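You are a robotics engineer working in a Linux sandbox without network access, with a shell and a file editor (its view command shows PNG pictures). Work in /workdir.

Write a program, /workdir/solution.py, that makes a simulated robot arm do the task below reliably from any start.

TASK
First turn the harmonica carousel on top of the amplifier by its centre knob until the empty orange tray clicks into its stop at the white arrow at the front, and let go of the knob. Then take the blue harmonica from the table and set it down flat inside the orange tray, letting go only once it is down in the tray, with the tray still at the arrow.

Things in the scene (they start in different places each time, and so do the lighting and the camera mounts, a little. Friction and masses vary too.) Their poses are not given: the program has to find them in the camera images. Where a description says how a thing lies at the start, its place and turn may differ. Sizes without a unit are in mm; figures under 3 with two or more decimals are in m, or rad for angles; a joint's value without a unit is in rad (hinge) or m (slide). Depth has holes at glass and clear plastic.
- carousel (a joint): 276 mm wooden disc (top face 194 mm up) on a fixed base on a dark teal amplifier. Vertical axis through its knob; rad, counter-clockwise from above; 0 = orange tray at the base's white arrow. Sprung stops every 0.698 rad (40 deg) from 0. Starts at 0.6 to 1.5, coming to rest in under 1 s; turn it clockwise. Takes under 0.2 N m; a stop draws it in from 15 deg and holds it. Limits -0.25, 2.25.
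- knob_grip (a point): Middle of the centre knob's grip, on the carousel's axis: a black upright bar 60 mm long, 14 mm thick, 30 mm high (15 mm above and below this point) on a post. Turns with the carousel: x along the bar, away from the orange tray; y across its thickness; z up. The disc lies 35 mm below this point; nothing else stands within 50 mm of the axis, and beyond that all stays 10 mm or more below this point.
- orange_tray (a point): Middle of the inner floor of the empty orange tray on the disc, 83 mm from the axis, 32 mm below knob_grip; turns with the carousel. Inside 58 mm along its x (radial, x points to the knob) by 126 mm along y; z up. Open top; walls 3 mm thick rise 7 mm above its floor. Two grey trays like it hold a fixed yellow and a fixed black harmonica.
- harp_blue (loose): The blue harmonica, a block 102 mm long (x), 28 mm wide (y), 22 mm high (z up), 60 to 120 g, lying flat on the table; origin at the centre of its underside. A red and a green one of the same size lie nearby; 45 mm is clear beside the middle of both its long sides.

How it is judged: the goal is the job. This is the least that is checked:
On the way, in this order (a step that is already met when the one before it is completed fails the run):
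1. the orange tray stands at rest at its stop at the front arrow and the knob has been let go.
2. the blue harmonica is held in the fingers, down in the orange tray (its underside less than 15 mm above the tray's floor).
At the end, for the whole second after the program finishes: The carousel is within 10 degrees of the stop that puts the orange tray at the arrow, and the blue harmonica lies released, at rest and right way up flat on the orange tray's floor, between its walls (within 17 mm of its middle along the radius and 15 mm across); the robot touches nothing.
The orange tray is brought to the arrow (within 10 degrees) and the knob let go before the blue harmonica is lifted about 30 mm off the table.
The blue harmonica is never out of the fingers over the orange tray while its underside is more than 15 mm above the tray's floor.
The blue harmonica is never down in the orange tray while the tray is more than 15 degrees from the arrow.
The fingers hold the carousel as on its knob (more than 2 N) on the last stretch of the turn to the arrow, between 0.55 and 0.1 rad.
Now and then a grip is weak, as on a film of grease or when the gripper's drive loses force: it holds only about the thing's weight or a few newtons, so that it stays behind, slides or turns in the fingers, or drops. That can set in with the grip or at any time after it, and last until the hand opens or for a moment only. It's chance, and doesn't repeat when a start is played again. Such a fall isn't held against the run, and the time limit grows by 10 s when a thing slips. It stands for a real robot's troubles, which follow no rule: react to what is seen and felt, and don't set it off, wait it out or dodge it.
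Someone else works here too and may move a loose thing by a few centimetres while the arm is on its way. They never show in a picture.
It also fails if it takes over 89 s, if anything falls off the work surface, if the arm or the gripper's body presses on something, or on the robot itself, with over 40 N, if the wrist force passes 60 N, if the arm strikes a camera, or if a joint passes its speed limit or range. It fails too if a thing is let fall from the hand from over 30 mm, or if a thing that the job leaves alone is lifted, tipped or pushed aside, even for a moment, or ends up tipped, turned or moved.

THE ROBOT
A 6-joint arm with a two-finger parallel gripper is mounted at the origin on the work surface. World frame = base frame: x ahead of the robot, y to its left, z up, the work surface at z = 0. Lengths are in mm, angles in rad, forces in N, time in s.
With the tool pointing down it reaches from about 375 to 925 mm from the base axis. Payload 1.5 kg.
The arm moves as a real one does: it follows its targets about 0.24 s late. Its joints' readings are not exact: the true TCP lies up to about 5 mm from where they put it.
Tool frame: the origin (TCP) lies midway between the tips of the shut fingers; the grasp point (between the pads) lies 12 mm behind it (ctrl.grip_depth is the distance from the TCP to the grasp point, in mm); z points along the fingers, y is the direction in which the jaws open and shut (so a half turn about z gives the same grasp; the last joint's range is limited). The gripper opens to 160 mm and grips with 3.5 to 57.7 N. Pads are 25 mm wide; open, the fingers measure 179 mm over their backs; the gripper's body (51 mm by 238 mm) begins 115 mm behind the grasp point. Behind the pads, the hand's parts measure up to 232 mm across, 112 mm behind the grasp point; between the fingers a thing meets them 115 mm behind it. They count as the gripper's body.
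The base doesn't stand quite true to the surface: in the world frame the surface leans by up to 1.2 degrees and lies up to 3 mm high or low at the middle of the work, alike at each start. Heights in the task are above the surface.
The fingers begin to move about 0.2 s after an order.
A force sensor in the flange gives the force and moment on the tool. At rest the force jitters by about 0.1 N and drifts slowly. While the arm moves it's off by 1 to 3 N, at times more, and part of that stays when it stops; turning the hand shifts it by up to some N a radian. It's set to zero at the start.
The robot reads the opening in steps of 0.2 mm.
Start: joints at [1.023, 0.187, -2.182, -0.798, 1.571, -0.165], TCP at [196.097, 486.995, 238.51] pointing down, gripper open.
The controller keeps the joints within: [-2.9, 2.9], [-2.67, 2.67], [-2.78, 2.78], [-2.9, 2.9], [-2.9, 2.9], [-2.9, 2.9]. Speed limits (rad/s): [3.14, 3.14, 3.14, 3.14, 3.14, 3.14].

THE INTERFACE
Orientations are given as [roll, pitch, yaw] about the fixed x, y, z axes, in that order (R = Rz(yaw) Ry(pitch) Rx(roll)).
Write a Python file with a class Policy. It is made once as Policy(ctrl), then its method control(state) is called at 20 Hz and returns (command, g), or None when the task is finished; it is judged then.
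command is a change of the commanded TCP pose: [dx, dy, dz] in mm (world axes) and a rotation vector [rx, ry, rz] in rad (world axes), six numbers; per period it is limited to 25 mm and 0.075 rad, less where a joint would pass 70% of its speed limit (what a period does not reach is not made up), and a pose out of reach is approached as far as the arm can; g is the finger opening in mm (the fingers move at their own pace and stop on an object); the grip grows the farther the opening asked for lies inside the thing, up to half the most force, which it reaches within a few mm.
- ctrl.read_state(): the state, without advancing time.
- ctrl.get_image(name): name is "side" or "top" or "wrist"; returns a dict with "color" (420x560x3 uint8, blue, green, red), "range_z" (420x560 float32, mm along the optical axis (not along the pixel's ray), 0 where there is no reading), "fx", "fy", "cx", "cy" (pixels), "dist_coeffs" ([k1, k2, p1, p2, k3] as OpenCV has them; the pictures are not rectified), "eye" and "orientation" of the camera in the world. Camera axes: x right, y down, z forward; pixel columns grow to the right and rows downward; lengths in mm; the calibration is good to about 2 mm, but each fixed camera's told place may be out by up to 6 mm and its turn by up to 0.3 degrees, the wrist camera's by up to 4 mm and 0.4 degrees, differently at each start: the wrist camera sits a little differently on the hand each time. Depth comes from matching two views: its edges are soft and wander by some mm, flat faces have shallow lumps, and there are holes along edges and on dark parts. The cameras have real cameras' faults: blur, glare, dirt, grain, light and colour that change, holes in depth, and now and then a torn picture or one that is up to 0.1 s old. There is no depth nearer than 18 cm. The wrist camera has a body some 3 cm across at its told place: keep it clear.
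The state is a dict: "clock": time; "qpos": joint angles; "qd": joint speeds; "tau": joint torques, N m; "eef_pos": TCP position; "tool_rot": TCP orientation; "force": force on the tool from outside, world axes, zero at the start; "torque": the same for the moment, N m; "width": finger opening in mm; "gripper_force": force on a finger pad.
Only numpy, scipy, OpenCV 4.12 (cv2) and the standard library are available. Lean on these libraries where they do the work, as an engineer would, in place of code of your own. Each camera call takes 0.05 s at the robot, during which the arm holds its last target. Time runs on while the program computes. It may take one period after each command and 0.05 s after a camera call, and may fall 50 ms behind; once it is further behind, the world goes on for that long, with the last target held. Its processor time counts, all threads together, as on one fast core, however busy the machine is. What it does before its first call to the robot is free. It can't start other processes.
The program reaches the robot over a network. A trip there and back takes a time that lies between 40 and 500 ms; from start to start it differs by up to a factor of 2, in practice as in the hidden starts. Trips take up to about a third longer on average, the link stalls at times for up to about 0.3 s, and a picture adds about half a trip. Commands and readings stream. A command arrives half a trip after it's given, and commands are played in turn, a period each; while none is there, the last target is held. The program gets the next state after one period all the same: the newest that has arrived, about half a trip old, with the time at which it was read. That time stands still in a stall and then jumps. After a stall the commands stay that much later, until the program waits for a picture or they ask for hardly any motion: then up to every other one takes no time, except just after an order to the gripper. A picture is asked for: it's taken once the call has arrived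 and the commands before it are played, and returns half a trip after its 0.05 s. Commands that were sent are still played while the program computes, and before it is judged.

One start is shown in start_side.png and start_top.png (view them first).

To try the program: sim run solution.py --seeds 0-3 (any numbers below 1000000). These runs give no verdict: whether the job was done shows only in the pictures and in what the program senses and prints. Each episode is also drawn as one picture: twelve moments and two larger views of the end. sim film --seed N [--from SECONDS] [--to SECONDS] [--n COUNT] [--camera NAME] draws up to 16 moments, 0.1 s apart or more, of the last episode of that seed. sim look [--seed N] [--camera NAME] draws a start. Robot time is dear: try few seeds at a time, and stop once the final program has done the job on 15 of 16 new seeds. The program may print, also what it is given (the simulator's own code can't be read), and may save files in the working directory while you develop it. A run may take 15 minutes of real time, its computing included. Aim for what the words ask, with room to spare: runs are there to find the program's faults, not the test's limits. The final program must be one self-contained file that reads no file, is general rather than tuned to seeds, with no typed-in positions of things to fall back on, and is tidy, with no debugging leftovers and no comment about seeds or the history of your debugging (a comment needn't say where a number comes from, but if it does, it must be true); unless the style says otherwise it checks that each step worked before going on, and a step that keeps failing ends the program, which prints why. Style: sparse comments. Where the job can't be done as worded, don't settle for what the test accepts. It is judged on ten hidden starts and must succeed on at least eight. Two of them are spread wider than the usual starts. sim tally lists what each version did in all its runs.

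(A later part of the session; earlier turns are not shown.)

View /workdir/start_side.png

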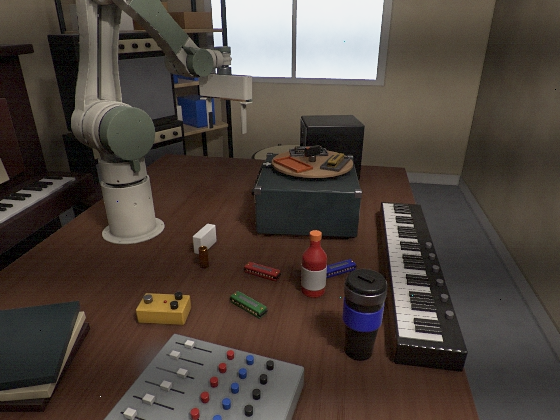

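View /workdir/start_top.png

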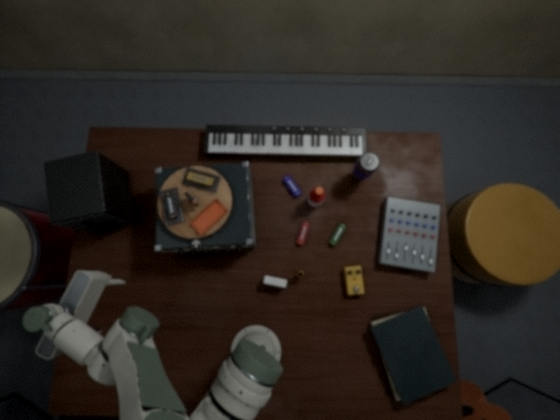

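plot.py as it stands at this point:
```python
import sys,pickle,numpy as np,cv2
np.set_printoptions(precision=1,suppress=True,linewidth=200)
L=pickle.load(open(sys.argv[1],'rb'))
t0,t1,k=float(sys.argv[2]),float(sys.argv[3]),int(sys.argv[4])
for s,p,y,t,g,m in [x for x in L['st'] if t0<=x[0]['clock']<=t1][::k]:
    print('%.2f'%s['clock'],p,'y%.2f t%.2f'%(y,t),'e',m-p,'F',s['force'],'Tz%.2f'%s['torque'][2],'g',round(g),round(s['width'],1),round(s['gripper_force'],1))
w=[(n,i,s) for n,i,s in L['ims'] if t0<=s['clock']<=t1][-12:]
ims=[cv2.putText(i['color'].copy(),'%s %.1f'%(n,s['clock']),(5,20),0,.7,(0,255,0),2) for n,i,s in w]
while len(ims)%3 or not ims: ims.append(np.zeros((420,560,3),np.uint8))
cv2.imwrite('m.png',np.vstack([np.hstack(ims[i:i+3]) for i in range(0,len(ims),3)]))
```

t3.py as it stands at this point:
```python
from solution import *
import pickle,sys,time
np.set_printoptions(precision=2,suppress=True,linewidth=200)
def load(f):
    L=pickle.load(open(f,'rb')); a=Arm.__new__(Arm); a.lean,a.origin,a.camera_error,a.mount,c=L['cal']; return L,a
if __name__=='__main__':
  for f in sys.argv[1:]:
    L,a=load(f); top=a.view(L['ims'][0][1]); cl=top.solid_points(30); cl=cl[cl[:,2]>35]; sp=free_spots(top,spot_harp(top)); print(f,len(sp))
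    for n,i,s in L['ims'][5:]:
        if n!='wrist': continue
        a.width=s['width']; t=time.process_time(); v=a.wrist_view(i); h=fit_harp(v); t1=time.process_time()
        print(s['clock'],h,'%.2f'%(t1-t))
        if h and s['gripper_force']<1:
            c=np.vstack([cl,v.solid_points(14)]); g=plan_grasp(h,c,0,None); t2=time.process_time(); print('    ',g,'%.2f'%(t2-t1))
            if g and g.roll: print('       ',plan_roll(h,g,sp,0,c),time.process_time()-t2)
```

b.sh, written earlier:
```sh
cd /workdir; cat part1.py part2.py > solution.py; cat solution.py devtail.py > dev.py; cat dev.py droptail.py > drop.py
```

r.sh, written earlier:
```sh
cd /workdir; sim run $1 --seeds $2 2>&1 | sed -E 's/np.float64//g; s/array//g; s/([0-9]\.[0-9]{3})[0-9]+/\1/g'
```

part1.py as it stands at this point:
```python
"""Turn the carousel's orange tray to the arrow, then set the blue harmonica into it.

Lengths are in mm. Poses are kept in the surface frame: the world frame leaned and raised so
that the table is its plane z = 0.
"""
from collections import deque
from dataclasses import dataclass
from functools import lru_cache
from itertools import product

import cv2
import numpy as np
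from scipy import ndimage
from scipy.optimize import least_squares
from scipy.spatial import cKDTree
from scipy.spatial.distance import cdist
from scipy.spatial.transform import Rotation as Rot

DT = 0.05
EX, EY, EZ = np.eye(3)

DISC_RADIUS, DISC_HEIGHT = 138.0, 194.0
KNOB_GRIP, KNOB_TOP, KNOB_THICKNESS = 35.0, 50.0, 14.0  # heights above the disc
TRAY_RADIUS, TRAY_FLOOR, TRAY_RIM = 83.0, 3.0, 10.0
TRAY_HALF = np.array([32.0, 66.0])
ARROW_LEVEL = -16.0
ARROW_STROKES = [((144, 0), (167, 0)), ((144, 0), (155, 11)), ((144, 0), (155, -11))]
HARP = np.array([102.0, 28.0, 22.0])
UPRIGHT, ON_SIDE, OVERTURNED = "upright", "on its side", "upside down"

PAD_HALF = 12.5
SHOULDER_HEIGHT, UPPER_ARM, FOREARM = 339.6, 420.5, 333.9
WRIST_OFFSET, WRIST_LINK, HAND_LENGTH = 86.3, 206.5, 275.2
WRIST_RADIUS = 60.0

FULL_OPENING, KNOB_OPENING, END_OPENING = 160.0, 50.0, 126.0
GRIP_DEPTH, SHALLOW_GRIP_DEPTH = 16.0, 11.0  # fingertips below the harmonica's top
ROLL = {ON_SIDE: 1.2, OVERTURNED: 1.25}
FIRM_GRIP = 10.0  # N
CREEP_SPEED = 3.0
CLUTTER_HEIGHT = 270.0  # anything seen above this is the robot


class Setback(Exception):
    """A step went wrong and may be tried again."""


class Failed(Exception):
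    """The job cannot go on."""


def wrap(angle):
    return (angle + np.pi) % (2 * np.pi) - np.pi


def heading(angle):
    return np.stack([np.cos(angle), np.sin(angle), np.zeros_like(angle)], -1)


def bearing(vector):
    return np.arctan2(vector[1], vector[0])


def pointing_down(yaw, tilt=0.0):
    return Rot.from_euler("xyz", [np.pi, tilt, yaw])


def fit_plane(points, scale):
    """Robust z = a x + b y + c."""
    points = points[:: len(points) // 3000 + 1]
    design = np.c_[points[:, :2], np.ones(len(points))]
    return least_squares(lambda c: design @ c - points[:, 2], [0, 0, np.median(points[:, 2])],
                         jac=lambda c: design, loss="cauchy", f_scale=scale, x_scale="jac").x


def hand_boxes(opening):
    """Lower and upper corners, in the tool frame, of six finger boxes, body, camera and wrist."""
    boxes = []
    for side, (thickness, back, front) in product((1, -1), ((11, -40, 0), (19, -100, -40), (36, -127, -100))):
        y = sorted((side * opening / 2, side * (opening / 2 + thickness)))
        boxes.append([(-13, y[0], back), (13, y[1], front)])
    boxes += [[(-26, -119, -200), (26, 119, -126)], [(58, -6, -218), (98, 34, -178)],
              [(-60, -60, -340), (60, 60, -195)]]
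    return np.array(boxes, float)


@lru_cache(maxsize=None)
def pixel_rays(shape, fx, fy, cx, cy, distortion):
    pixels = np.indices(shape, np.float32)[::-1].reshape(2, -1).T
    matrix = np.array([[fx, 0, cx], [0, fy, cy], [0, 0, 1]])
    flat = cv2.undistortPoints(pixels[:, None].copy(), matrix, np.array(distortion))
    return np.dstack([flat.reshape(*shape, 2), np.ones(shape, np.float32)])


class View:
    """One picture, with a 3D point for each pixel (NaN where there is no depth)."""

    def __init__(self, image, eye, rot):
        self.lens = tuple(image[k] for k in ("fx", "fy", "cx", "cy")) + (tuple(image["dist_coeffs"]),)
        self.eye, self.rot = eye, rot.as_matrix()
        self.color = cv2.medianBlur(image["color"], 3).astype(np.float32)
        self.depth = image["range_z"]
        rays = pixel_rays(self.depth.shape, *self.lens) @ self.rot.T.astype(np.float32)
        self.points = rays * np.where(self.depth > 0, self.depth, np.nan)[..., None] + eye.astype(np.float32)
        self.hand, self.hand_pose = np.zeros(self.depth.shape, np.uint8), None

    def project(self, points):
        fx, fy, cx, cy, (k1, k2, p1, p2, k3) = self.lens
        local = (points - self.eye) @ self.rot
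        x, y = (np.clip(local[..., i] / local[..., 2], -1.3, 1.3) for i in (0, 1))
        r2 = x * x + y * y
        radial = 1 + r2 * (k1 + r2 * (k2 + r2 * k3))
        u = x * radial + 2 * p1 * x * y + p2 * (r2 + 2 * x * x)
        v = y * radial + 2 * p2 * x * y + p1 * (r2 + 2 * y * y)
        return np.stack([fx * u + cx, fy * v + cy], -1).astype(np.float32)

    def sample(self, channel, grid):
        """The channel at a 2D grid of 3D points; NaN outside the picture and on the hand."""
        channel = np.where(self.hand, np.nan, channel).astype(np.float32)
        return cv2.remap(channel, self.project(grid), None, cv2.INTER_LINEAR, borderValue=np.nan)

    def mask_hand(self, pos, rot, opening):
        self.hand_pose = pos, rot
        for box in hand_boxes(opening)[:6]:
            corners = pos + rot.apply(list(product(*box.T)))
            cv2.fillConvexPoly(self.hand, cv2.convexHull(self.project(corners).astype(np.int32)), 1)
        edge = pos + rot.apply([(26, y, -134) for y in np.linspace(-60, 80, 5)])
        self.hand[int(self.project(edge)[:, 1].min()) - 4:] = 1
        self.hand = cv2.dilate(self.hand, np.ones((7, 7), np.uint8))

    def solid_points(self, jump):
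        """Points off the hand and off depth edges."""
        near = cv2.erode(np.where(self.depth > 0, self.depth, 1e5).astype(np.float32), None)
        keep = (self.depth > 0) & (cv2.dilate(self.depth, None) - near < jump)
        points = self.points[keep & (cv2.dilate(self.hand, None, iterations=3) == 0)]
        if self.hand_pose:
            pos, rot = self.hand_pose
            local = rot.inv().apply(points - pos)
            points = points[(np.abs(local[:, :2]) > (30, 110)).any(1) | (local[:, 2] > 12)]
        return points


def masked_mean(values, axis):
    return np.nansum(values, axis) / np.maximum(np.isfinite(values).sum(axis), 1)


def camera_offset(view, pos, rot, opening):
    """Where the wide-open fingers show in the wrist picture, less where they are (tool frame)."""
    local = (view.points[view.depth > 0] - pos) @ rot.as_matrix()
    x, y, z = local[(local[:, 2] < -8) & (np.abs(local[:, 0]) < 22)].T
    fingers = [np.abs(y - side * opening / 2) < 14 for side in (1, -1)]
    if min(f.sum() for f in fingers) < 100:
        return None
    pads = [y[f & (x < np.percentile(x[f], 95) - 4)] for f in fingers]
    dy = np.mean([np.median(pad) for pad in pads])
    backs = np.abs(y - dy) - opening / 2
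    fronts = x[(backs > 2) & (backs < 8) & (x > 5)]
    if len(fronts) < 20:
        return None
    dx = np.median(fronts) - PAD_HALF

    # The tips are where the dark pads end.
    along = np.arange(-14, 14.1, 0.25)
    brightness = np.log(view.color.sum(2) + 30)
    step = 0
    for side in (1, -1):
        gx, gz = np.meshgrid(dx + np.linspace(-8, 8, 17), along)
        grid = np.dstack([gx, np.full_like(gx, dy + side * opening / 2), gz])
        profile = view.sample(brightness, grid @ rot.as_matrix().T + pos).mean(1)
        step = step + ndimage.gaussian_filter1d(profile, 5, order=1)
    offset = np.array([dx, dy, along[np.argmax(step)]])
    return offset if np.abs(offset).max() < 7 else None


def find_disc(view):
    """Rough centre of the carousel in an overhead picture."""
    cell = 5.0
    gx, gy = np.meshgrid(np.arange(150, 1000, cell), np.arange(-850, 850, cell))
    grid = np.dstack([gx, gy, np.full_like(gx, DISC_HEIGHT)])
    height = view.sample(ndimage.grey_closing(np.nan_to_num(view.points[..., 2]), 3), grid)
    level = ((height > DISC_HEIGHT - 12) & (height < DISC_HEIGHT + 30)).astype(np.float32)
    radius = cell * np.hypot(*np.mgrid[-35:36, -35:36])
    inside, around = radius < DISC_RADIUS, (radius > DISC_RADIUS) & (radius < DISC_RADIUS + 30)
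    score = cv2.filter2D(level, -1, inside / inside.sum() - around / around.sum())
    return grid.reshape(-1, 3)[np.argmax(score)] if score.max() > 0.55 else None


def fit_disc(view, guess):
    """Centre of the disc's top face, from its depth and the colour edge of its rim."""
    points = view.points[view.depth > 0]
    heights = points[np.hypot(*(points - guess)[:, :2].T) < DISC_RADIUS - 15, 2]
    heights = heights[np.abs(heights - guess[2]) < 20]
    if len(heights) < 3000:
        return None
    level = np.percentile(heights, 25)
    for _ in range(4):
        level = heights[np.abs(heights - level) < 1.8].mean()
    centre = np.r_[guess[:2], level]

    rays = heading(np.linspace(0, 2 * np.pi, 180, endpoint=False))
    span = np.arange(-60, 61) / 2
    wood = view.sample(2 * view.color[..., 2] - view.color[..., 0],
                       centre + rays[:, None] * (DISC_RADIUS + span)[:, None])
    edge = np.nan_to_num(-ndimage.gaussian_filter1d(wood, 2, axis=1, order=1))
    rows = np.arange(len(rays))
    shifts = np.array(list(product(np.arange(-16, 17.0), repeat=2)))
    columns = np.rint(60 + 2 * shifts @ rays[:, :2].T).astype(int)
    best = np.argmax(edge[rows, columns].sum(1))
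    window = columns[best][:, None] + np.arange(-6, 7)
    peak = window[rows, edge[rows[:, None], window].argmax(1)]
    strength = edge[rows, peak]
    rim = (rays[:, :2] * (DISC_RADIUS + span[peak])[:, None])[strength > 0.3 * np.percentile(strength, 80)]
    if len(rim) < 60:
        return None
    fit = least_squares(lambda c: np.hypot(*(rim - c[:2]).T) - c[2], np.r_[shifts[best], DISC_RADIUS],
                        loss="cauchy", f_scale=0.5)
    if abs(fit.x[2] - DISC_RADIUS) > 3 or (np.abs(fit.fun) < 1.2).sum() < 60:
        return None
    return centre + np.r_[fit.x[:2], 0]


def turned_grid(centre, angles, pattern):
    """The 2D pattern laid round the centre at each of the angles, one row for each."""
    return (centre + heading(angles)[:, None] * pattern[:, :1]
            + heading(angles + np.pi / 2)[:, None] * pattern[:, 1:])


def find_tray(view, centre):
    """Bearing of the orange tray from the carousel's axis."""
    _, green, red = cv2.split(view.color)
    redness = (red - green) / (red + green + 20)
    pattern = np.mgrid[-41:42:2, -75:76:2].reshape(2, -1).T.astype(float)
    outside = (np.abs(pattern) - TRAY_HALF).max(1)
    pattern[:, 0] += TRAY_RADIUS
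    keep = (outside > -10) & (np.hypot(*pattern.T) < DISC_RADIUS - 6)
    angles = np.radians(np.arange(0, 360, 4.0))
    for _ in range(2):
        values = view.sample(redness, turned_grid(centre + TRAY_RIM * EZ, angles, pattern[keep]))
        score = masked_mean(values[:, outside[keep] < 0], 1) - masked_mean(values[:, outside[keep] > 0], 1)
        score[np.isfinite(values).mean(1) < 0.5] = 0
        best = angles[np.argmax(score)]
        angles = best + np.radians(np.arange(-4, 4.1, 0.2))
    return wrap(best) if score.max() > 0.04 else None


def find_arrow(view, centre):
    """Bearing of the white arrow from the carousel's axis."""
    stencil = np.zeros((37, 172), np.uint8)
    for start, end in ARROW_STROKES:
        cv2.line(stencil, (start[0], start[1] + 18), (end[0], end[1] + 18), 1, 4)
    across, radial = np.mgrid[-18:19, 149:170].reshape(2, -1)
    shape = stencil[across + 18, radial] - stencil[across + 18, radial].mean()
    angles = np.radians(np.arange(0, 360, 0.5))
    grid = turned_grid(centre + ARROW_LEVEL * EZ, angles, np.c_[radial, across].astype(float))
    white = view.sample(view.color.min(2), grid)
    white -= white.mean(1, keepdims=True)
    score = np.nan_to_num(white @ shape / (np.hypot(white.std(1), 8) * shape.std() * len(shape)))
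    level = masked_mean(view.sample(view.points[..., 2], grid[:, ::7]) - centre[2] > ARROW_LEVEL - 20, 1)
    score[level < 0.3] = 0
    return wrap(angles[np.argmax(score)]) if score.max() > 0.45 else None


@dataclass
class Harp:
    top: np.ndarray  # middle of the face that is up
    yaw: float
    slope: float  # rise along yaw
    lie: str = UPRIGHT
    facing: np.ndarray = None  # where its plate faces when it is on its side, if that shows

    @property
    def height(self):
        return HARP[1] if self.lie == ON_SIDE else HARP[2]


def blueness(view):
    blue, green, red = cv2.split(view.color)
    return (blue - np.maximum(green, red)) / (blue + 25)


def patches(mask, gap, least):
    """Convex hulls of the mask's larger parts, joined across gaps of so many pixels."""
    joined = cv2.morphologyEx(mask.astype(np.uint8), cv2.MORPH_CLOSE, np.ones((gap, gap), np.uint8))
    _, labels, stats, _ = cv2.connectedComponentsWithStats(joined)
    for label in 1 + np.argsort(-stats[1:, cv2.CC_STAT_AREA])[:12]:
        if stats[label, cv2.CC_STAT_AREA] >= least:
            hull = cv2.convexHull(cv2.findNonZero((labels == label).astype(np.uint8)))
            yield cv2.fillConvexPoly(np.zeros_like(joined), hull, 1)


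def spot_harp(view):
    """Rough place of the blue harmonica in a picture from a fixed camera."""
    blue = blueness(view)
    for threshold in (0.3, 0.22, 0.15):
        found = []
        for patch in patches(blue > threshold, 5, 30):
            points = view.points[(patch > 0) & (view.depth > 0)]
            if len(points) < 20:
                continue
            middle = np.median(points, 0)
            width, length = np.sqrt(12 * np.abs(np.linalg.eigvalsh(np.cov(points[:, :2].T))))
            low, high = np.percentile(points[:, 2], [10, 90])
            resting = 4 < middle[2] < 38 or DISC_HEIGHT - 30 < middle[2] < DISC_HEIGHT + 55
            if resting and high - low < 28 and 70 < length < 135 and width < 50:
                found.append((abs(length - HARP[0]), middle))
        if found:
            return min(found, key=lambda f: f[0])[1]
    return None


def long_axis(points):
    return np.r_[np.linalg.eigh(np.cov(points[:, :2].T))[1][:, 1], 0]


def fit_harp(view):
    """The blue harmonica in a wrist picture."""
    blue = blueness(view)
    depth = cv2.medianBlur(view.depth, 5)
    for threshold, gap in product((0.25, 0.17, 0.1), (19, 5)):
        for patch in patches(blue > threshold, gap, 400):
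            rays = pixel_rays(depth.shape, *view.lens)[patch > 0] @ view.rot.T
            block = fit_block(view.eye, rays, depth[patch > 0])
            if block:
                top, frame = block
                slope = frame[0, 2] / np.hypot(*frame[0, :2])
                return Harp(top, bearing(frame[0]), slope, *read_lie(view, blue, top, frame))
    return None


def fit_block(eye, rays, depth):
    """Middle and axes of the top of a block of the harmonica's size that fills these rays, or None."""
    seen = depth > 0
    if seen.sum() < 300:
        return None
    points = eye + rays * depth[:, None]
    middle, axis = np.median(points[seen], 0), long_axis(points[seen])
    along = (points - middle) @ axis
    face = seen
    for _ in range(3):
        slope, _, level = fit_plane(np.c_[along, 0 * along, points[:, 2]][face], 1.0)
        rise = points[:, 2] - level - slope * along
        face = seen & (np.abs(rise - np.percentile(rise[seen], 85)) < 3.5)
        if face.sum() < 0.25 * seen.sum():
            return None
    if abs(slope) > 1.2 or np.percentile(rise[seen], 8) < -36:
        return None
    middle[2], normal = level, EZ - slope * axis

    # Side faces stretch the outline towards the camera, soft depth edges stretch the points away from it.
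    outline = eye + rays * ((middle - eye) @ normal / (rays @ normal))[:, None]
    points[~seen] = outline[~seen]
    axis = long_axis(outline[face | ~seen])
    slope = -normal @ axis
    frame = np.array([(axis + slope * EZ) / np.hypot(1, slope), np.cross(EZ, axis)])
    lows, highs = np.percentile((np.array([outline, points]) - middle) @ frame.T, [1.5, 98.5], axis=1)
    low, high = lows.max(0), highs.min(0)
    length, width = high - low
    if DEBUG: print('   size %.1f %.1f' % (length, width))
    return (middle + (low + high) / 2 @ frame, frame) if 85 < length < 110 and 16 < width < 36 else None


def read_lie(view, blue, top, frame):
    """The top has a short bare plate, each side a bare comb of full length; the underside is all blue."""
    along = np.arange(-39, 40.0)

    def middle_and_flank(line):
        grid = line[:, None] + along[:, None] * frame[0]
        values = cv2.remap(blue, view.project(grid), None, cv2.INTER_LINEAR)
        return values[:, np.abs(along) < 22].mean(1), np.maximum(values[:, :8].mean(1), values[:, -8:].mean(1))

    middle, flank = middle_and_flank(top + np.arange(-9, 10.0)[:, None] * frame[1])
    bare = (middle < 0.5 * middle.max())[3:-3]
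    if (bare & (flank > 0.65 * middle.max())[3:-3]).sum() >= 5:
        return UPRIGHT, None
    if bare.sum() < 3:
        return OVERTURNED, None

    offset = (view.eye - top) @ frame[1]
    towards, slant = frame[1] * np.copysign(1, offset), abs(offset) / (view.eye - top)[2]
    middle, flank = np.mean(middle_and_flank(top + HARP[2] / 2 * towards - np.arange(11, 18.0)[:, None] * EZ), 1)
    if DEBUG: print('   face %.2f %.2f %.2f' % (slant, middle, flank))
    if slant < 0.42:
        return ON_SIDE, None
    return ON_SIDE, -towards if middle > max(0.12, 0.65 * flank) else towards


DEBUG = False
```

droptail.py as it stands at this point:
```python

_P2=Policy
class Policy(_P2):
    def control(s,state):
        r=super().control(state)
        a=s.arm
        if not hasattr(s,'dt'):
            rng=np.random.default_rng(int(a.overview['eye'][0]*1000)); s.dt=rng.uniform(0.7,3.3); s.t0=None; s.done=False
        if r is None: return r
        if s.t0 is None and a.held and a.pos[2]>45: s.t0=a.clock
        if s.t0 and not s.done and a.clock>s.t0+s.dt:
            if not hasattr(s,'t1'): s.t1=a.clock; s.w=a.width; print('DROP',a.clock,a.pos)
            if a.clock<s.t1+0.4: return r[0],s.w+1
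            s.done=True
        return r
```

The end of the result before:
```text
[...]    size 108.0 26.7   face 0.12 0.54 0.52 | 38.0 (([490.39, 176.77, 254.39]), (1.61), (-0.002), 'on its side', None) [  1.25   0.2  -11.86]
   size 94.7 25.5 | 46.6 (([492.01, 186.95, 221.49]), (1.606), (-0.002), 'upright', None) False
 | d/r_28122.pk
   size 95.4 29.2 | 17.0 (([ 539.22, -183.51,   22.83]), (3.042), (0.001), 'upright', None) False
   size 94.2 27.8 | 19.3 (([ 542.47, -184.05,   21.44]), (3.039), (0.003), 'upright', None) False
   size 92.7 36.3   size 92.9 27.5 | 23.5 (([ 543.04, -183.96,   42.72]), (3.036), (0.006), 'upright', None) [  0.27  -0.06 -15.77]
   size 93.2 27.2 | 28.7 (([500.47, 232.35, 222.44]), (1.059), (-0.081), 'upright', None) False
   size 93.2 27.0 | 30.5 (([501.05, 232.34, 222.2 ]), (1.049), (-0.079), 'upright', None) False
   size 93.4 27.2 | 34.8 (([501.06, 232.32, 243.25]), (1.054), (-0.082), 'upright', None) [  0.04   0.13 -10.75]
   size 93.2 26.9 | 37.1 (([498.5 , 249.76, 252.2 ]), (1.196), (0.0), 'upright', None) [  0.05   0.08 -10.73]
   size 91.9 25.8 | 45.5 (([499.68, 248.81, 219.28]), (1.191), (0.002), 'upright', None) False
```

```bash
cd /workdir; python3 - <<'E'
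s=open('part1.py').read()
a=s.index("    length, width = high - low\n"); b=s.index("def read_lie")
s=s[:a]+'''    size, camera = high - low, frame @ (eye - middle)
    if not (85 < size[0] < 114 and 16 < size[1] < 38):
        return None
    # Too near for depth, a side face still counts; then the far edge is the one to trust.
    excess = np.maximum(size - BLUE_COVER, 0) * np.sign(camera) * (np.abs(camera) > size / 2)
    return middle + (low + high - excess) / 2 @ frame, frame


'''+s[b:]
s=s.replace("UPRIGHT, ON_SIDE,","BLUE_COVER = np.array([95.0, 28.0])\nUPRIGHT, ON_SIDE,",1)
open('part1.py','w').write(s)
s=open('droptail.py').read().replace("if s.t0 and not s.done and a.clock>s.t0+s.dt:","if s.t0 and not s.done and a.clock>s.t0+s.dt and (a.held or hasattr(s,'t1')):")
open('droptail.py','w').write(s)
E
sh b.sh; rm d/r_*; sh r.sh drop.py 13,14,17,18
```

```text
seed 13: ran (71.71 s, 1.97 s of it while the program computed)
  peaks (forces smoothed over 0.04 s; joint_speed as a share of its limit): {'wrist_N': 9.63, 'joint_speed': 0.63}; upsets: ['harp_blue was moved 32 mm at 18.2 s']
  printed:
    Harp(top=([ 517.67, -196.45,   21.27]), yaw=(2.318), slope=(-0.003), lie='upright', facing=None)
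    18.558 Grasp(span=(28.0), yaw=(-0.822), tilt=0, depth=16.0, opening=76, roll=0.0, pos=([ 517.67, -196.45,    5.27]))
    Harp(top=([ 518.28, -196.36,   19.99]), yaw=(2.315), slope=(-0.002), lie='upright', facing=None)
    21.0 Grasp(span=(28.0), yaw=(-0.826), tilt=0, depth=16.0, opening=76, roll=0.0, pos=([ 518.28, -196.36,    3.99]))
    Harp(top=([ 520.66, -194.07,   36.82]), yaw=(2.279), slope=(-0.029), lie='upright', facing=None)
    hold [  0.   0. -16.] (([  0.03,  -0.  , -11.42]), (0.029))
    DROP 28.016 [517.85  99.71 263.79]
    28.8 s: the harmonica slipped out of the fingers
    Harp(top=([525.44,  86.02, 196.94]), yaw=(-2.832), slope=(0.002), lie='on its side', facing=None)
    32.625 Grasp(span=(102.0), yaw=(-1.261), tilt=0.35, depth=0.0, opening=126.0, roll=0.0, pos=([524.71,  88.3 , 201.23]))
    Harp(top=([525.59,  86.01, 196.34]), yaw=(-2.835), slope=(0.010), lie='on its side', facing=([ 0.3 , -0.95,  0.  ]))
    35.625 Grasp(span=(102.0), yaw=(-1.265), tilt=0.6, depth=(21.0), opening=126.0, roll=-1.2, pos=([524.4 ,  89.78, 182.4 ]))
    Harp(top=([523.48,  85.61, 196.28]), yaw=(-2.836), slope=(0.011), lie='on its side', facing=([ 0.3 , -0.95,  0.  ]))
    37.591 Grasp(span=(102.0), yaw=(-1.265), tilt=0.6, depth=(21.0), opening=126.0, roll=-1.2, pos=([522.29,  89.38, 182.33]))
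    38.1 s: the harmonica lies on its side
    site (([ 508.62, -110.56,   10.93]), (0.387), -0.6)
    Harp(top=([ 508.63, -112.35,   20.3 ]), yaw=(1.937), slope=(-0.004), lie='upright', facing=None)
    49.833 Grasp(span=(28.0), yaw=(1.937), tilt=0, depth=16.0, opening=76, roll=0.0, pos=([ 508.63, -112.35,    4.3 ]))
    Harp(top=([ 506.65, -110.74,   19.83]), yaw=(1.938), slope=(0.001), lie='upright', facing=None)
    53.825 Grasp(span=(28.0), yaw=(1.938), tilt=0, depth=16.0, opening=76, roll=0.0, pos=([ 506.65, -110.74,    3.83]))
    Harp(top=([ 506.72, -110.05,   41.03]), yaw=(1.946), slope=(0.001), lie='upright', facing=None)
    hold [  0.   0. -16.] (([  0.59,   0.  , -15.77]), (0.001))
    Harp(top=([518.12, 301.45, 251.82]), yaw=(1.184), slope=(0.000), lie='upright', facing=None)
    hold (([  0.47,   0.  , -15.78]), (0.001))
    touch [ 0.   0.  -2.8]
    final [-2.56  3.05 -0.53] Harp(top=([519.29, 298.88, 218.26]), yaw=(1.178), slope=(-0.002), lie='upright', facing=None)
    Done: the blue harmonica lies in the orange tray at the arrow
    /workdir/d/r_30807.pk
seed 14: ran (67.17 s, 1.98 s of it while the program computed)
  peaks (forces smoothed over 0.04 s; joint_speed as a share of its limit): {'wrist_N': 8.9, 'joint_speed': 0.45}
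  printed:
    Harp(top=([ 558.18, -284.44,   17.85]), yaw=(-2.932), slope=(-0.000), lie='upright', facing=None)
    16.75 Grasp(span=(28.0), yaw=(0.209), tilt=0, depth=16.0, opening=76, roll=0.0, pos=([ 558.18, -284.44,    1.85]))
    Harp(top=([ 559.75, -284.16,   17.36]), yaw=(-2.936), slope=(-0.001), lie='upright', facing=None)
    19.5 Grasp(span=(28.0), yaw=(0.205), tilt=0, depth=16.0, opening=76, roll=0.0, pos=([ 559.75, -284.16,    1.36]))
    Harp(top=([ 559.88, -284.05,   38.8 ]), yaw=(-2.932), slope=(8.070e-05), lie='upright', facing=None)
    hold [ -0.   0. -16.] (([  0.27,   0.  , -15.95]), (-8.070e-05))
    DROP 24.775 [ 559.75 -284.16  243.56]
    25.6 s: the harmonica slipped out of the fingers
    Harp(top=([ 532.72, -222.18,   23.2 ]), yaw=(3.112), slope=(-0.000), lie='on its side', facing=None)
    26.575 Grasp(span=(102.0), yaw=(-1.599), tilt=0.35, depth=0.0, opening=126.0, roll=0.0, pos=([ 532.79, -219.78,   27.48]))
    Harp(top=([ 531.62, -224.53,   22.81]), yaw=(3.097), slope=(0.000), lie='on its side', facing=([ 0.04,  1.  , -0.  ]))
    30.425 Grasp(span=(102.0), yaw=(-1.615), tilt=-0.6, depth=12, opening=126.0, roll=1.2, pos=([ 531.44, -228.47,   17.87]))
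    Harp(top=([ 532.49, -224.69,   23.25]), yaw=(3.097), slope=(-0.009), lie='on its side', facing=None)
    34.108 Grasp(span=(102.0), yaw=(-1.614), tilt=-0.6, depth=12, opening=126.0, roll=1.2, pos=([ 532.31, -228.64,   18.31]))
    34.8 s: the harmonica lies on its side
    site (([ 508.86, -279.81,   10.78]), (-1.686), 0.6)
    Harp(top=([ 510.1 , -274.09,   17.08]), yaw=(3.024), slope=(0.000), lie='upright', facing=None)
    44.408 Grasp(span=(28.0), yaw=(-0.116), tilt=0, depth=16.0, opening=76, roll=0.0, pos=([ 510.1 , -274.09,    1.08]))
    Harp(top=([ 512.01, -272.57,   17.06]), yaw=(3.028), slope=(-0.002), lie='upright', facing=None)
    48.708 Grasp(span=(28.0), yaw=(-0.113), tilt=0, depth=16.0, opening=76, roll=0.0, pos=([ 512.01, -272.57,    1.06]))
    Harp(top=([ 512.22, -272.47,   38.41]), yaw=(3.026), slope=(-0.000), lie='upright', facing=None)
    hold [  0.   0. -16.] (([  0.35,  -0.  , -15.92]), (0.000))
    Harp(top=([511.97, 189.54, 248.89]), yaw=(1.839), slope=(-8.930e-05), lie='upright', facing=None)
    hold (([  0.34,   0.  , -15.92]), (0.000))
    touch [ 0.    0.   -2.65]
    final [-2.02 -2.33 -0.8 ] Harp(top=([513.18, 192.38, 215.38]), yaw=(1.831), slope=(0.000), lie='upright', facing=None)
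    Done: the blue harmonica lies in the orange tray at the arrow
    /workdir/d/r_30505.pk
seed 17: ran (53.75 s, 1.4 s of it while the program computed)
  peaks (forces smoothed over 0.04 s; joint_speed as a share of its limit): {'wrist_N': 25.0, 'joint_speed': 0.51}
  printed:
    Harp(top=([ 398.09, -154.67,   20.11]), yaw=(3.062), slope=(-0.001), lie='upright', facing=None)
    19.391 Grasp(span=(28.0), yaw=(-0.079), tilt=0, depth=16.0, opening=76, roll=0.0, pos=([ 398.09, -154.67,    4.11]))
    Harp(top=([ 400.72, -152.88,   17.88]), yaw=(3.057), slope=(-0.002), lie='upright', facing=None)
    22.066 Grasp(span=(28.0), yaw=(-0.083), tilt=0, depth=16.0, opening=76, roll=0.0, pos=([ 400.72, -152.88,    1.88]))
    Harp(top=([ 400.68, -152.72,   39.16]), yaw=(3.054), slope=(-0.000), lie='upright', facing=None)
    hold [  0.   0. -16.] (([  0.06,  -0.  , -15.79]), (0.000))
    DROP 28.408 [451.01  10.81 262.56]
    29.2 s: the harmonica slipped out of the fingers
    Harp(top=([ 561.85, -160.89,   20.7 ]), yaw=(2.140), slope=(-0.003), lie='upright', facing=None)
    33.125 Grasp(span=(28.0), yaw=(-1.001), tilt=0, depth=16.0, opening=76, roll=0.0, pos=([ 561.85, -160.89,    4.7 ]))
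    Harp(top=([ 563.42, -160.76,   19.48]), yaw=(2.150), slope=(-0.004), lie='upright', facing=None)
    35.95 Grasp(span=(28.0), yaw=(-0.991), tilt=0, depth=16.0, opening=76, roll=0.0, pos=([ 563.42, -160.76,    3.48]))
    Harp(top=([ 563.01, -160.68,   40.73]), yaw=(2.144), slope=(-0.003), lie='upright', facing=None)
    hold [  0.   0. -16.] (([ -0.16,   0.  , -15.83]), (0.003))
    Harp(top=([505.01, 186.97, 250.42]), yaw=(1.510), slope=(1.690e-05), lie='upright', facing=None)
    hold (([ -0.9 ,   0.  , -15.88]), (0.003))
    touch [ 0.   0.  -2.8]
    final [-2.11  1.14 -0.59] Harp(top=([506.99, 185.29, 216.97]), yaw=(1.491), slope=(-0.005), lie='upright', facing=None)
    Done: the blue harmonica lies in the orange tray at the arrow
    /workdir/d/r_31201.pk
seed 18: ran (74.59 s, 2.42 s of it while the program computed)
  peaks (forces smoothed over 0.04 s; joint_speed as a share of its limit): {'wrist_N': 8.96, 'joint_speed': 0.41}; upsets: ['harp_blue was moved 35 mm at 18.9 s']
  printed:
    Harp(top=([ 508.38, -301.43,   24.33]), yaw=(1.004), slope=(-0.001), lie='upright', facing=None)
    17.308 Grasp(span=(28.0), yaw=(1.004), tilt=0, depth=16.0, opening=76, roll=0.0, pos=([ 508.38, -301.43,    8.33]))
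    Harp(top=([ 540.63, -282.77,   22.71]), yaw=(0.997), slope=(-0.006), lie='upright', facing=None)
    20.966 Grasp(span=(28.0), yaw=(0.997), tilt=0, depth=16.0, opening=76, roll=0.0, pos=([ 540.63, -282.77,    6.71]))
    Harp(top=([ 540.43, -282.08,   22.88]), yaw=(0.995), slope=(-0.006), lie='upright', facing=None)
    23.933 Grasp(span=(28.0), yaw=(0.995), tilt=0, depth=16.0, opening=76, roll=0.0, pos=([ 540.43, -282.08,    6.88]))
    Harp(top=([ 540.83, -281.61,   43.95]), yaw=(1.002), slope=(-0.006), lie='upright', facing=None)
    hold [  0.   0. -16.] (([  0.53,   0.  , -15.72]), (-0.006))
    DROP 30.016 [ 527.15 -143.3   265.03]
    30.8 s: the harmonica slipped out of the fingers
    Harp(top=([433.91, -48.64,  29.06]), yaw=(1.476), slope=(-0.011), lie='on its side', facing=None)
    31.766 Grasp(span=(102.0), yaw=(-0.094), tilt=0.15, depth=0.0, opening=126.0, roll=0.0, pos=([432.87, -48.54,  30.92]))
    Harp(top=([436.56, -51.99,  27.04]), yaw=(1.488), slope=(-0.008), lie='on its side', facing=([-1.  ,  0.08,  0.  ]))
    35.716 Grasp(span=(102.0), yaw=(-0.081), tilt=-0.0, depth=(21.0), opening=126.0, roll=1.0, pos=([436.56, -51.99,   6.04]))
    Harp(top=([437.54, -50.95,  26.63]), yaw=(1.504), slope=(-0.008), lie='on its side', facing=None)
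    38.858 Grasp(span=(102.0), yaw=(-0.066), tilt=-0.0, depth=(21.0), opening=126.0, roll=1.0, pos=([437.54, -50.95,   5.63]))
    39.4 s: the harmonica lies on its side
    site (([ 513.87, -265.56,   15.37]), (-2.286), 1.0)
    Harp(top=([ 504.32, -275.62,   22.62]), yaw=(2.408), slope=(0.002), lie='upright', facing=None)
    51.708 Grasp(span=(28.0), yaw=(-0.732), tilt=0, depth=16.0, opening=76, roll=0.0, pos=([ 504.32, -275.62,    6.62]))
    Harp(top=([ 507.25, -276.81,   22.69]), yaw=(2.414), slope=(-0.001), lie='upright', facing=None)
    55.958 Grasp(span=(28.0), yaw=(-0.727), tilt=0, depth=16.0, opening=76, roll=0.0, pos=([ 507.25, -276.81,    6.69]))
    Harp(top=([ 506.6 , -276.33,   43.8 ]), yaw=(2.416), slope=(-0.001), lie='upright', facing=None)
    hold [  0.   0. -16.] (([ -0.69,   0.  , -15.73]), (0.001))
    Harp(top=([489.26, 253.49, 250.19]), yaw=(1.336), slope=(-0.012), lie='upright', facing=None)
    hold (([ -0.47,   0.  , -13.05]), (0.013))
    touch [ 0.   0.  -3.1]
    final [-1.87 -1.31 -0.61] Harp(top=([491.58, 254.99, 219.42]), yaw=(1.350), slope=(-0.002), lie='upright', facing=None)
    Done: the blue harmonica lies in the orange tray at the arrow
    /workdir/d/r_29448.pk
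seed 13 drawn, picture: /workdir/pics/film_19_13.png
seed 14 drawn, picture: /workdir/pics/film_19_14.png
seed 17 drawn, picture: /workdir/pics/film_19_17.png
seed 18 drawn, picture: /workdir/pics/film_19_18.png
4 run
```

```bash
cd /workdir; cat > pk.py <<'E'
import sys,pickle,numpy as np
np.set_printoptions(precision=1,suppress=True,linewidth=200)
for f in sys.argv[1:]:
    L=pickle.load(open(f,'rb')); F=[np.linalg.norm(x[0]['force']) for x in L['st']]; k=int(np.argmax(F)); x=L['st'][k]
    Q=np.array([x[0]['qd'] for x in L['st']]);q=np.array([x[0]['qpos'] for x in L['st']]); j=np.unravel_index(np.abs(Q).argmax(),Q.shape)
    print(f,'F %.1f at %.1f'%(F[k],x[0]['clock']),x[1],x[0]['force'],x[4],'| qd',Q[j].round(2),j[1],L['st'][j[0]][0]['clock'],'qmax',np.abs(q).max(0))
E
python3 pk.py d/r_*; python3 plot.py d/r_31201.pk 6 16 4
```

View /workdir/pics/film_19_18.png

```text
d/r_29448.pk F 9.1 at 68.9 [489.2 253.3 203.9] [ 1.6 -2.   8.8] 34.715 | qd 1.27 5 62.8667 qmax [1.  0.9 2.6 1.9 2.5 2.1]
d/r_30505.pk F 9.5 at 61.5 [511.8 189.9 197.6] [-2.2  0.5  9.2] 34.956 | qd 1.4 5 55.6333 qmax [1.  1.1 2.3 1.9 2.  1.5]
d/r_30807.pk F 12.6 at 8.7 [594.4 270.  219.3] [-8.3  8.5  4.5] 0 | qd 1.97 3 48.6833 qmax [1.  1.4 2.7 2.6 2.1 2.3]
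d/r_31201.pk F 24.4 at 12.0 [587.8 181.6 218.1] [-17.9  -0.5  16.5] 0 | qd 1.61 5 28.8083 qmax [1.  1.  2.6 2.  1.6 1.8]
6.00 [563.9 187.  287.4] y0.80 t-0.01 e [-20.1   4.4  25.2] F [2.1 0.2 0.5] Tz0.05 g 50 50.9 0.0
6.20 [573.  184.9 275.6] y1.00 t-0.00 e [-20.1   4.4  25.1] F [ 0.8 -0.3  0.3] Tz0.04 g 50 50.1 0.0
6.40 [580.6 183.2 265.8] y1.17 t-0.00 e [-18.3   3.9  22.5] F [ 0.8 -0.9  0.3] Tz0.03 g 50 49.9 0.0
6.59 [585.9 182.1 259.1] y1.29 t-0.00 e [-14.8   3.2  17.8] F [0.8 0.3 0.4] Tz0.02 g 50 49.9 0.0
6.80 [587.8 181.6 256.6] y1.33 t0.00 e [-8.8  1.9  9.7] F [-0.3 -0.1  0.2] Tz-0.00 g 50 49.9 0.0
7.00 [587.8 181.6 256.6] y1.33 t0.00 e [-3.4  0.7  2.5] F [-0.1 -0.1  0. ] Tz-0.01 g 50 49.9 0.0
7.20 [587.8 181.6 256.6] y1.33 t0.00 e [-0.9  0.1 -0.5] F [-0.9 -0.1 -0.2] Tz-0.00 g 50 49.9 0.0
7.40 [587.8 181.6 253.7] y1.33 t0.00 e [-0.1  0.1  2.9] F [-0.6  0.4  0.2] Tz0.01 g 50 49.9 0.0
7.60 [587.8 181.6 246.6] y1.33 t0.00 e [ 0.2  0.1 10.1] F [-0.3  0.1  0.2] Tz-0.01 g 50 49.9 0.0
7.80 [587.8 181.6 237.3] y1.33 t0.00 e [ 0.9  0.2 17.3] F [-0.7  0.1  0.7] Tz-0.01 g 50 49.9 0.0
8.00 [587.8 181.6 228. ] y1.33 t0.00 e [ 0.2  0.  19.1] F [-0.5 -0.5  0.3] Tz0.00 g 50 49.9 0.0
8.20 [587.8 181.6 220.9] y1.33 t0.00 e [ 0.1 -0.  17.3] F [-0.2 -0.1  0.3] Tz0.00 g 50 49.9 0.0
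8.40 [587.8 181.6 218.1] y1.33 t0.00 e [ 0.  -0.  11.1] F [0.2 0.  0. ] Tz0.01 g 50 49.9 0.0
8.60 [587.8 181.6 218.1] y1.33 t0.00 e [-0. -0.  4.] F [-0.4 -0.4  0.2] Tz-0.01 g 50 49.9 0.0
8.80 [587.8 181.6 218.1] y1.33 t0.00 e [ 0.  -0.   0.9] F [0.  0.1 0.1] Tz0.01 g 0 49.9 0.0
9.00 [587.8 181.6 218.1] y1.33 t0.00 e [0.2 0.  0.4] F [-0.   0.  -0.1] Tz0.01 g 0 49.9 0.0
9.20 [587.8 181.6 218.1] y1.33 t0.00 e [0.1 0.  0.2] F [-0.2  0.4 -0.1] Tz0.01 g 0 44.3 0.0
9.40 [587.8 181.6 218.1] y1.33 t0.00 e [-0.9  0.5 -0.3] F [-6.1 -0.2  3.4] Tz-0.15 g 0 14.0 28.8
9.60 [587.8 181.6 218.1] y1.33 t0.00 e [-0.9  0.5 -0.3] F [-9.1 -0.1  6.7] Tz0.01 g 0 14.0 28.8
9.80 [587.8 181.6 218.1] y1.29 t0.00 e [-0.9  0.5 -0.3] F [-8.7 -0.1  6.1] Tz0.01 g 0 14.0 28.8
10.00 [587.8 181.6 218.1] y1.23 t0.00 e [-0.9  0.5 -0.3] F [-8.9  0.   7. ] Tz0.03 g 0 14.0 28.8
10.20 [587.8 181.6 218.1] y1.14 t0.00 e [-0.9  0.5 -0.3] F [-9.2  0.1  7.4] Tz0.06 g 0 14.0 28.8
10.40 [587.8 181.6 218.1] y1.03 t0.00 e [-1.   0.5 -0.3] F [-10.4  -0.3   8.4] Tz0.10 g 0 14.0 28.8
10.60 [587.8 181.6 218.1] y0.91 t0.00 e [-1.1  0.6 -0.3] F [-11.5  -0.4   9.5] Tz0.13 g 0 14.0 28.8
10.80 [587.8 181.6 218.1] y0.77 t0.00 e [-1.1  0.6 -0.3] F [-13.2  -0.3  10.4] Tz0.08 g 0 14.0 28.8
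11.00 [587.8 181.6 218.1] y0.63 t0.00 e [-1.3  0.7 -0.3] F [-13.8  -0.3  11.8] Tz0.01 g 0 14.0 28.8
11.20 [587.8 181.6 218.1] y0.50 t0.00 e [-1.4  0.8 -0.3] F [-15.5  -0.3  13.4] Tz-0.04 g 0 14.0 28.8
11.40 [587.8 181.6 218.1] y0.36 t0.00 e [-1.4  0.9 -0.3] F [-17.1  -1.5  13.9] Tz0.04 g 0 14.0 28.8
11.60 [587.8 181.6 218.1] y0.24 t0.00 e [-1.5  1.  -0.3] F [-17.7  -0.7  15.1] Tz0.16 g 0 14.0 28.8
11.80 [587.8 181.6 218.1] y0.13 t0.00 e [-1.6  1.1 -0.3] F [-17.9  -1.1  15.9] Tz0.14 g 0 14.0 28.8
12.00 [587.8 181.6 218.1] y0.04 t0.00 e [-1.6  1.3 -0.3] F [-17.9  -0.5  16.5] Tz0.06 g 0 14.0 28.8
12.20 [587.8 181.6 218.1] y-0.02 t0.00 e [-1.6  1.4 -0.3] F [-17.4  -0.7  15.7] Tz0.01 g 0 14.0 28.8
12.40 [587.8 181.6 218.1] y-0.06 t0.00 e [-1.6  1.5 -0.4] F [-17.4  -0.5  15.3] Tz-0.00 g 0 14.0 28.8
12.60 [587.8 181.6 218.1] y-0.06 t0.00 e [-1.6  1.5 -0.4] F [-17.1  -0.2  15.5] Tz0.04 g 0 14.0 28.8
12.79 [587.8 181.6 218.1] y-0.06 t0.00 e [-1.6  1.6 -0.4] F [-16.7  -0.1  15.8] Tz0.07 g 0 14.0 28.8
13.00 [587.8 181.6 218.1] y-0.06 t0.00 e [-1.6  1.6 -0.4] F [-16.5  -0.   15.1] Tz0.10 g 0 14.0 28.8
13.20 [587.8 181.6 218.1] y-0.06 t0.00 e [-1.6  1.6 -0.3] F [-16.2  -0.1  15.3] Tz0.09 g 0 14.0 28.8
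13.40 [587.8 181.6 218.1] y-0.06 t0.00 e [-1.6  1.6 -0.4] F [-16.3  -0.2  15.3] Tz0.09 g 0 14.0 28.8
13.60 [587.8 181.6 218.1] y-0.06 t0.00 e [-1.6  1.6 -0.3] F [-16.6  -0.   15.3] Tz0.09 g 0 14.0 28.8
13.80 [587.8 181.6 218.1] y-0.06 t0.00 e [-1.6  1.6 -0.4] F [-16.9   0.   15.4] Tz0.10 g 0 14.0 28.8
14.00 [587.8 181.6 218.1] y-0.06 t0.00 e [-1.6  1.6 -0.3] F [-16.6  -0.1  15.1] Tz0.10 g 50 14.0 28.8
14.20 [587.8 181.6 218.1] y-0.06 t0.00 e [-1.6  1.6 -0.4] F [-16.3  -0.4  15.3] Tz0.09 g 50 14.0 28.8
14.40 [587.8 181.6 218.1] y-0.06 t0.00 e [-0.4  0.2 -0.5] F [2.1 1.3 0.7] Tz0.07 g 50 37.6 0.0
14.60 [587.8 181.6 218.1] y-0.06 t0.00 e [-0.2 -0.4 -0.4] F [ 2.2 -1.   0.6] Tz0.09 g 50 49.9 0.0
14.79 [587.8 181.6 222.1] y-0.06 t0.00 e [ 0.1 -0.5 -4.2] F [ 2.1 -0.4 -0.2] Tz0.07 g 50 49.9 0.0
15.00 [587.8 181.6 243. ] y-0.06 t0.00 e [  0.1  -0.3 -25.1] F [ 1.9 -0.3 -0. ] Tz0.06 g 50 49.9 0.0
15.20 [587.8 181.6 256.6] y-0.06 t0.00 e [  0.1  -0.3 -38.4] F [ 2.2 -0.5 -0.1] Tz0.07 g 50 49.9 0.0
15.40 [587.8 181.6 262.6] y-0.06 t0.00 e [ -0.   -0.5 -32.8] F [ 2.2 -0.7 -0.6] Tz0.07 g 50 49.9 0.0
15.60 [577.9 182.2 275.4] y-0.06 t0.00 e [ 11.2  -0.9 -25.7] F [ 1.8 -0.6  0.5] Tz0.08 g 160 49.9 0.0
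15.80 [557.5 183.5 302. ] y-0.06 t0.00 e [ 30.1  -2.1 -44.4] F [ 1.6 -0.6  0.4] Tz0.06 g 160 49.9 0.0
16.00 [540.7 184.5 324. ] y-0.06 t0.00 e [ 43.3  -3.  -58.9] F [ 2.2 -0.3 -1.1] Tz0.07 g 160 62.7 0.0
```

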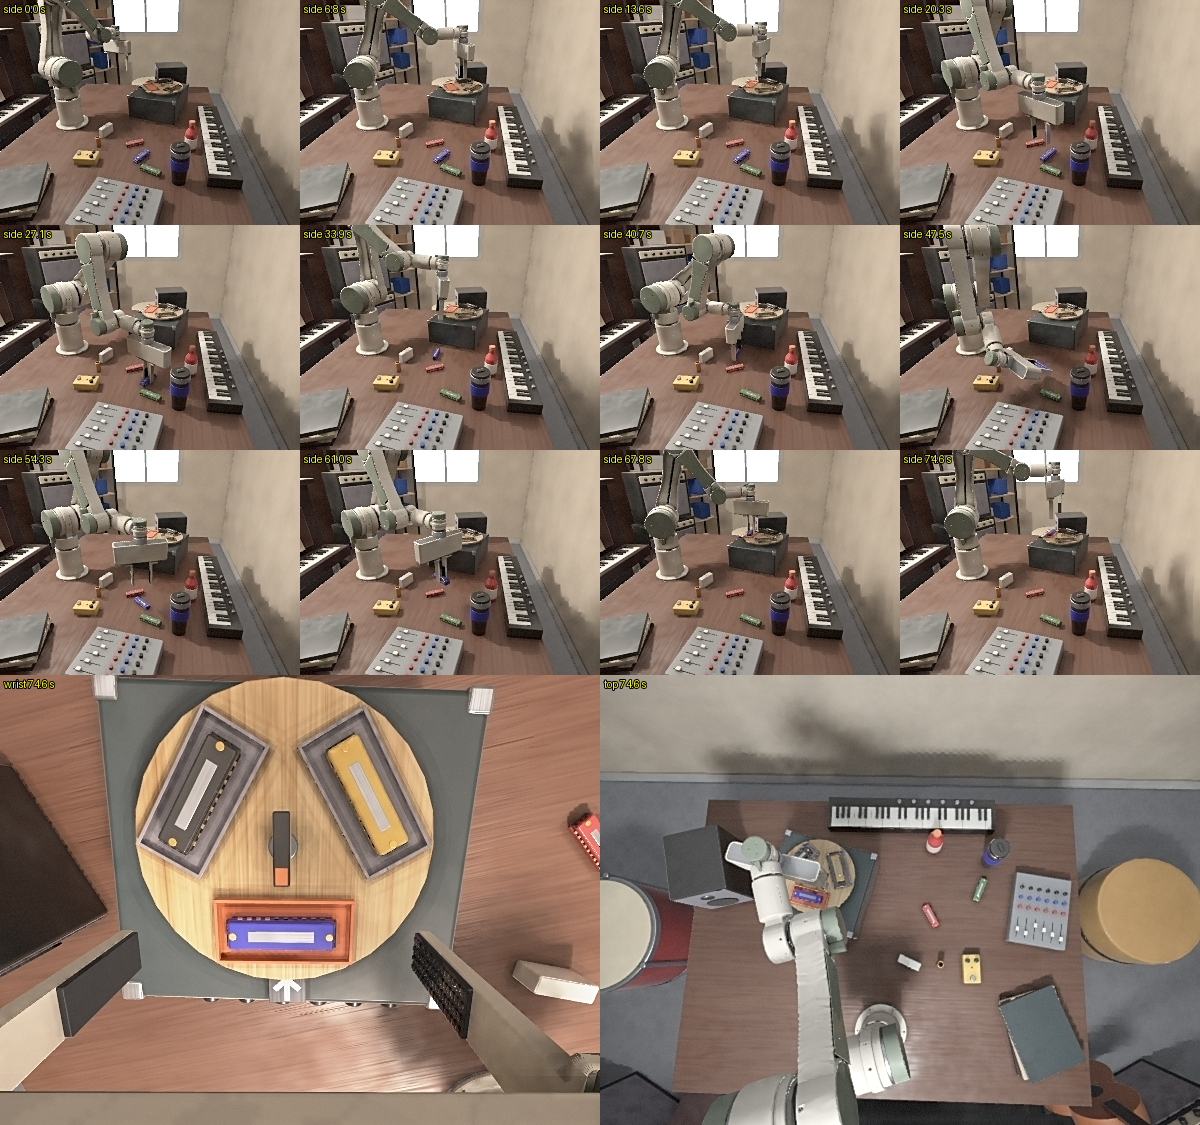

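```bash
cd /workdir; cat > t5.py <<'E'
from t3 import *
for f in sys.argv[1:]:
    L,a=load(f); c0=L['cal'][4]; A=[];b=[]
    for n,i,s in L['ims'][2:]:
        if n!='wrist': continue
        a.width=s['width']; v=a.wrist_view(i); p,R=v.hand_pose
        if np.linalg.norm(p-c0)>220 or abs(R.as_euler('xyz')[1])>0.1: continue
        c=fit_disc(v,c0)
        if c is not None:
            print('  ',round(R.as_euler('xyz')[2],2),(p-c0).round(0),c-c0); A.append(np.c_[np.eye(2),R.as_matrix()[:2,:2]]); b.append((c-c0)[:2])
    st=[x for x in L['st'] if x[4]==0 and x[0]['gripper_force']>20]
    print(f,a.camera_error,np.linalg.lstsq(np.vstack(A),np.concatenate(b),rcond=None)[0],'defl',st[5][5]-st[5][1],st[-1][5]-st[-1][1],st[-1][0]['force'])
E
OPENBLAS_NUM_THREADS=1 python3 t5.py d/r_*
```

```text
   0.0 [-52.  11. 139.] [0.04 0.24 0.08]
   0.0 [-52.  11. 139.] [0.02 0.26 0.07]
   -0.24 [-49.  12. 135.] [0.06 0.09 0.1 ]
   1.22 [ -65. -148.   94.] [ 1.5  -0.64 -0.38]
   -1.81 [-80.  19.  42.] [-0.37 -0.2  -0.47]
   -0.24 [-49.  12. 135.] [0.04 0.09 0.03]
d/r_29448.pk [-2.24  0.22 -3.25] [ 0.37  0.22 -0.18  0.38] defl [-0.41  1.2   0.  ] [-0.47  1.55  0.  ] [ 0.87  7.18 -0.09]
   0.0 [-59.  13. 143.] [-0.03  0.01  0.08]
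   0.0 [-59.  13. 143.] [-0.02  0.01  0.06]
   0.27 [-48. -13. 134.] [-0.03  0.14 -0.  ]
   -1.3 [-80. -22.  42.] [ 0.41 -1.45 -0.11]
   0.27 [-48. -13. 135.] [-0.04  0.13 -0.11]
d/r_30505.pk [-2.04  0.5  -1.75] [-0.66 -0.89  0.77 -0.87] defl [-0.5   0.69 -0.14] [-0.22  0.32 -0.13] [-4.47  1.09  2.45]
   0.0 [-46.  10. 140.] [ 0.   -0.01  0.07]
   0.0 [-46.  10. 140.] [ 0.01 -0.    0.03]
   -0.42 [-46.  20. 134.] [-0.52 -0.5   0.13]
   1.04 [-77.  -5.  94.] [0.07 1.22 0.23]
   1.04 [-77.  -4.  95.] [0.03 1.16 0.22]
   1.18 [-77.  31.  42.] [-0.59  1.62 -0.03]
   -0.42 [-46.  20. 135.] [-0.55 -0.48  0.06]
d/r_30807.pk [-0.24  1.69 -2.25] [-1.3   0.6   1.21  0.65] defl [-1.03  1.22 -0.21] [-1.12  1.45 -0.21] [-4.5   3.81  4.57]
   0.0 [-60.  13. 141.] [-0.4  -0.29  0.21]
   0.0 [-60.  13. 141.] [-0.38 -0.3   0.23]
   -0.06 [-50.   3. 134.] [-0.25 -0.38  0.3 ]
   -1.52 [-91. -20.  94.] [-0.75 -0.65 -0.21]
   -1.52 [-90. -19.  95.] [-0.75 -0.64 -0.22]
   -1.63 [-83.   4.  42.] [-0.69 -0.13 -0.52]
   -0.06 [-50.   3. 135.] [-0.28 -0.34  0.16]
d/r_31201.pk [ 2.37 -0.98 -3.  ] [-0.6  -0.19  0.28  0.14] defl [-0.88  0.52 -0.3 ] [-1.65  1.6  -0.35] [-16.74  -0.12  15.07]
```

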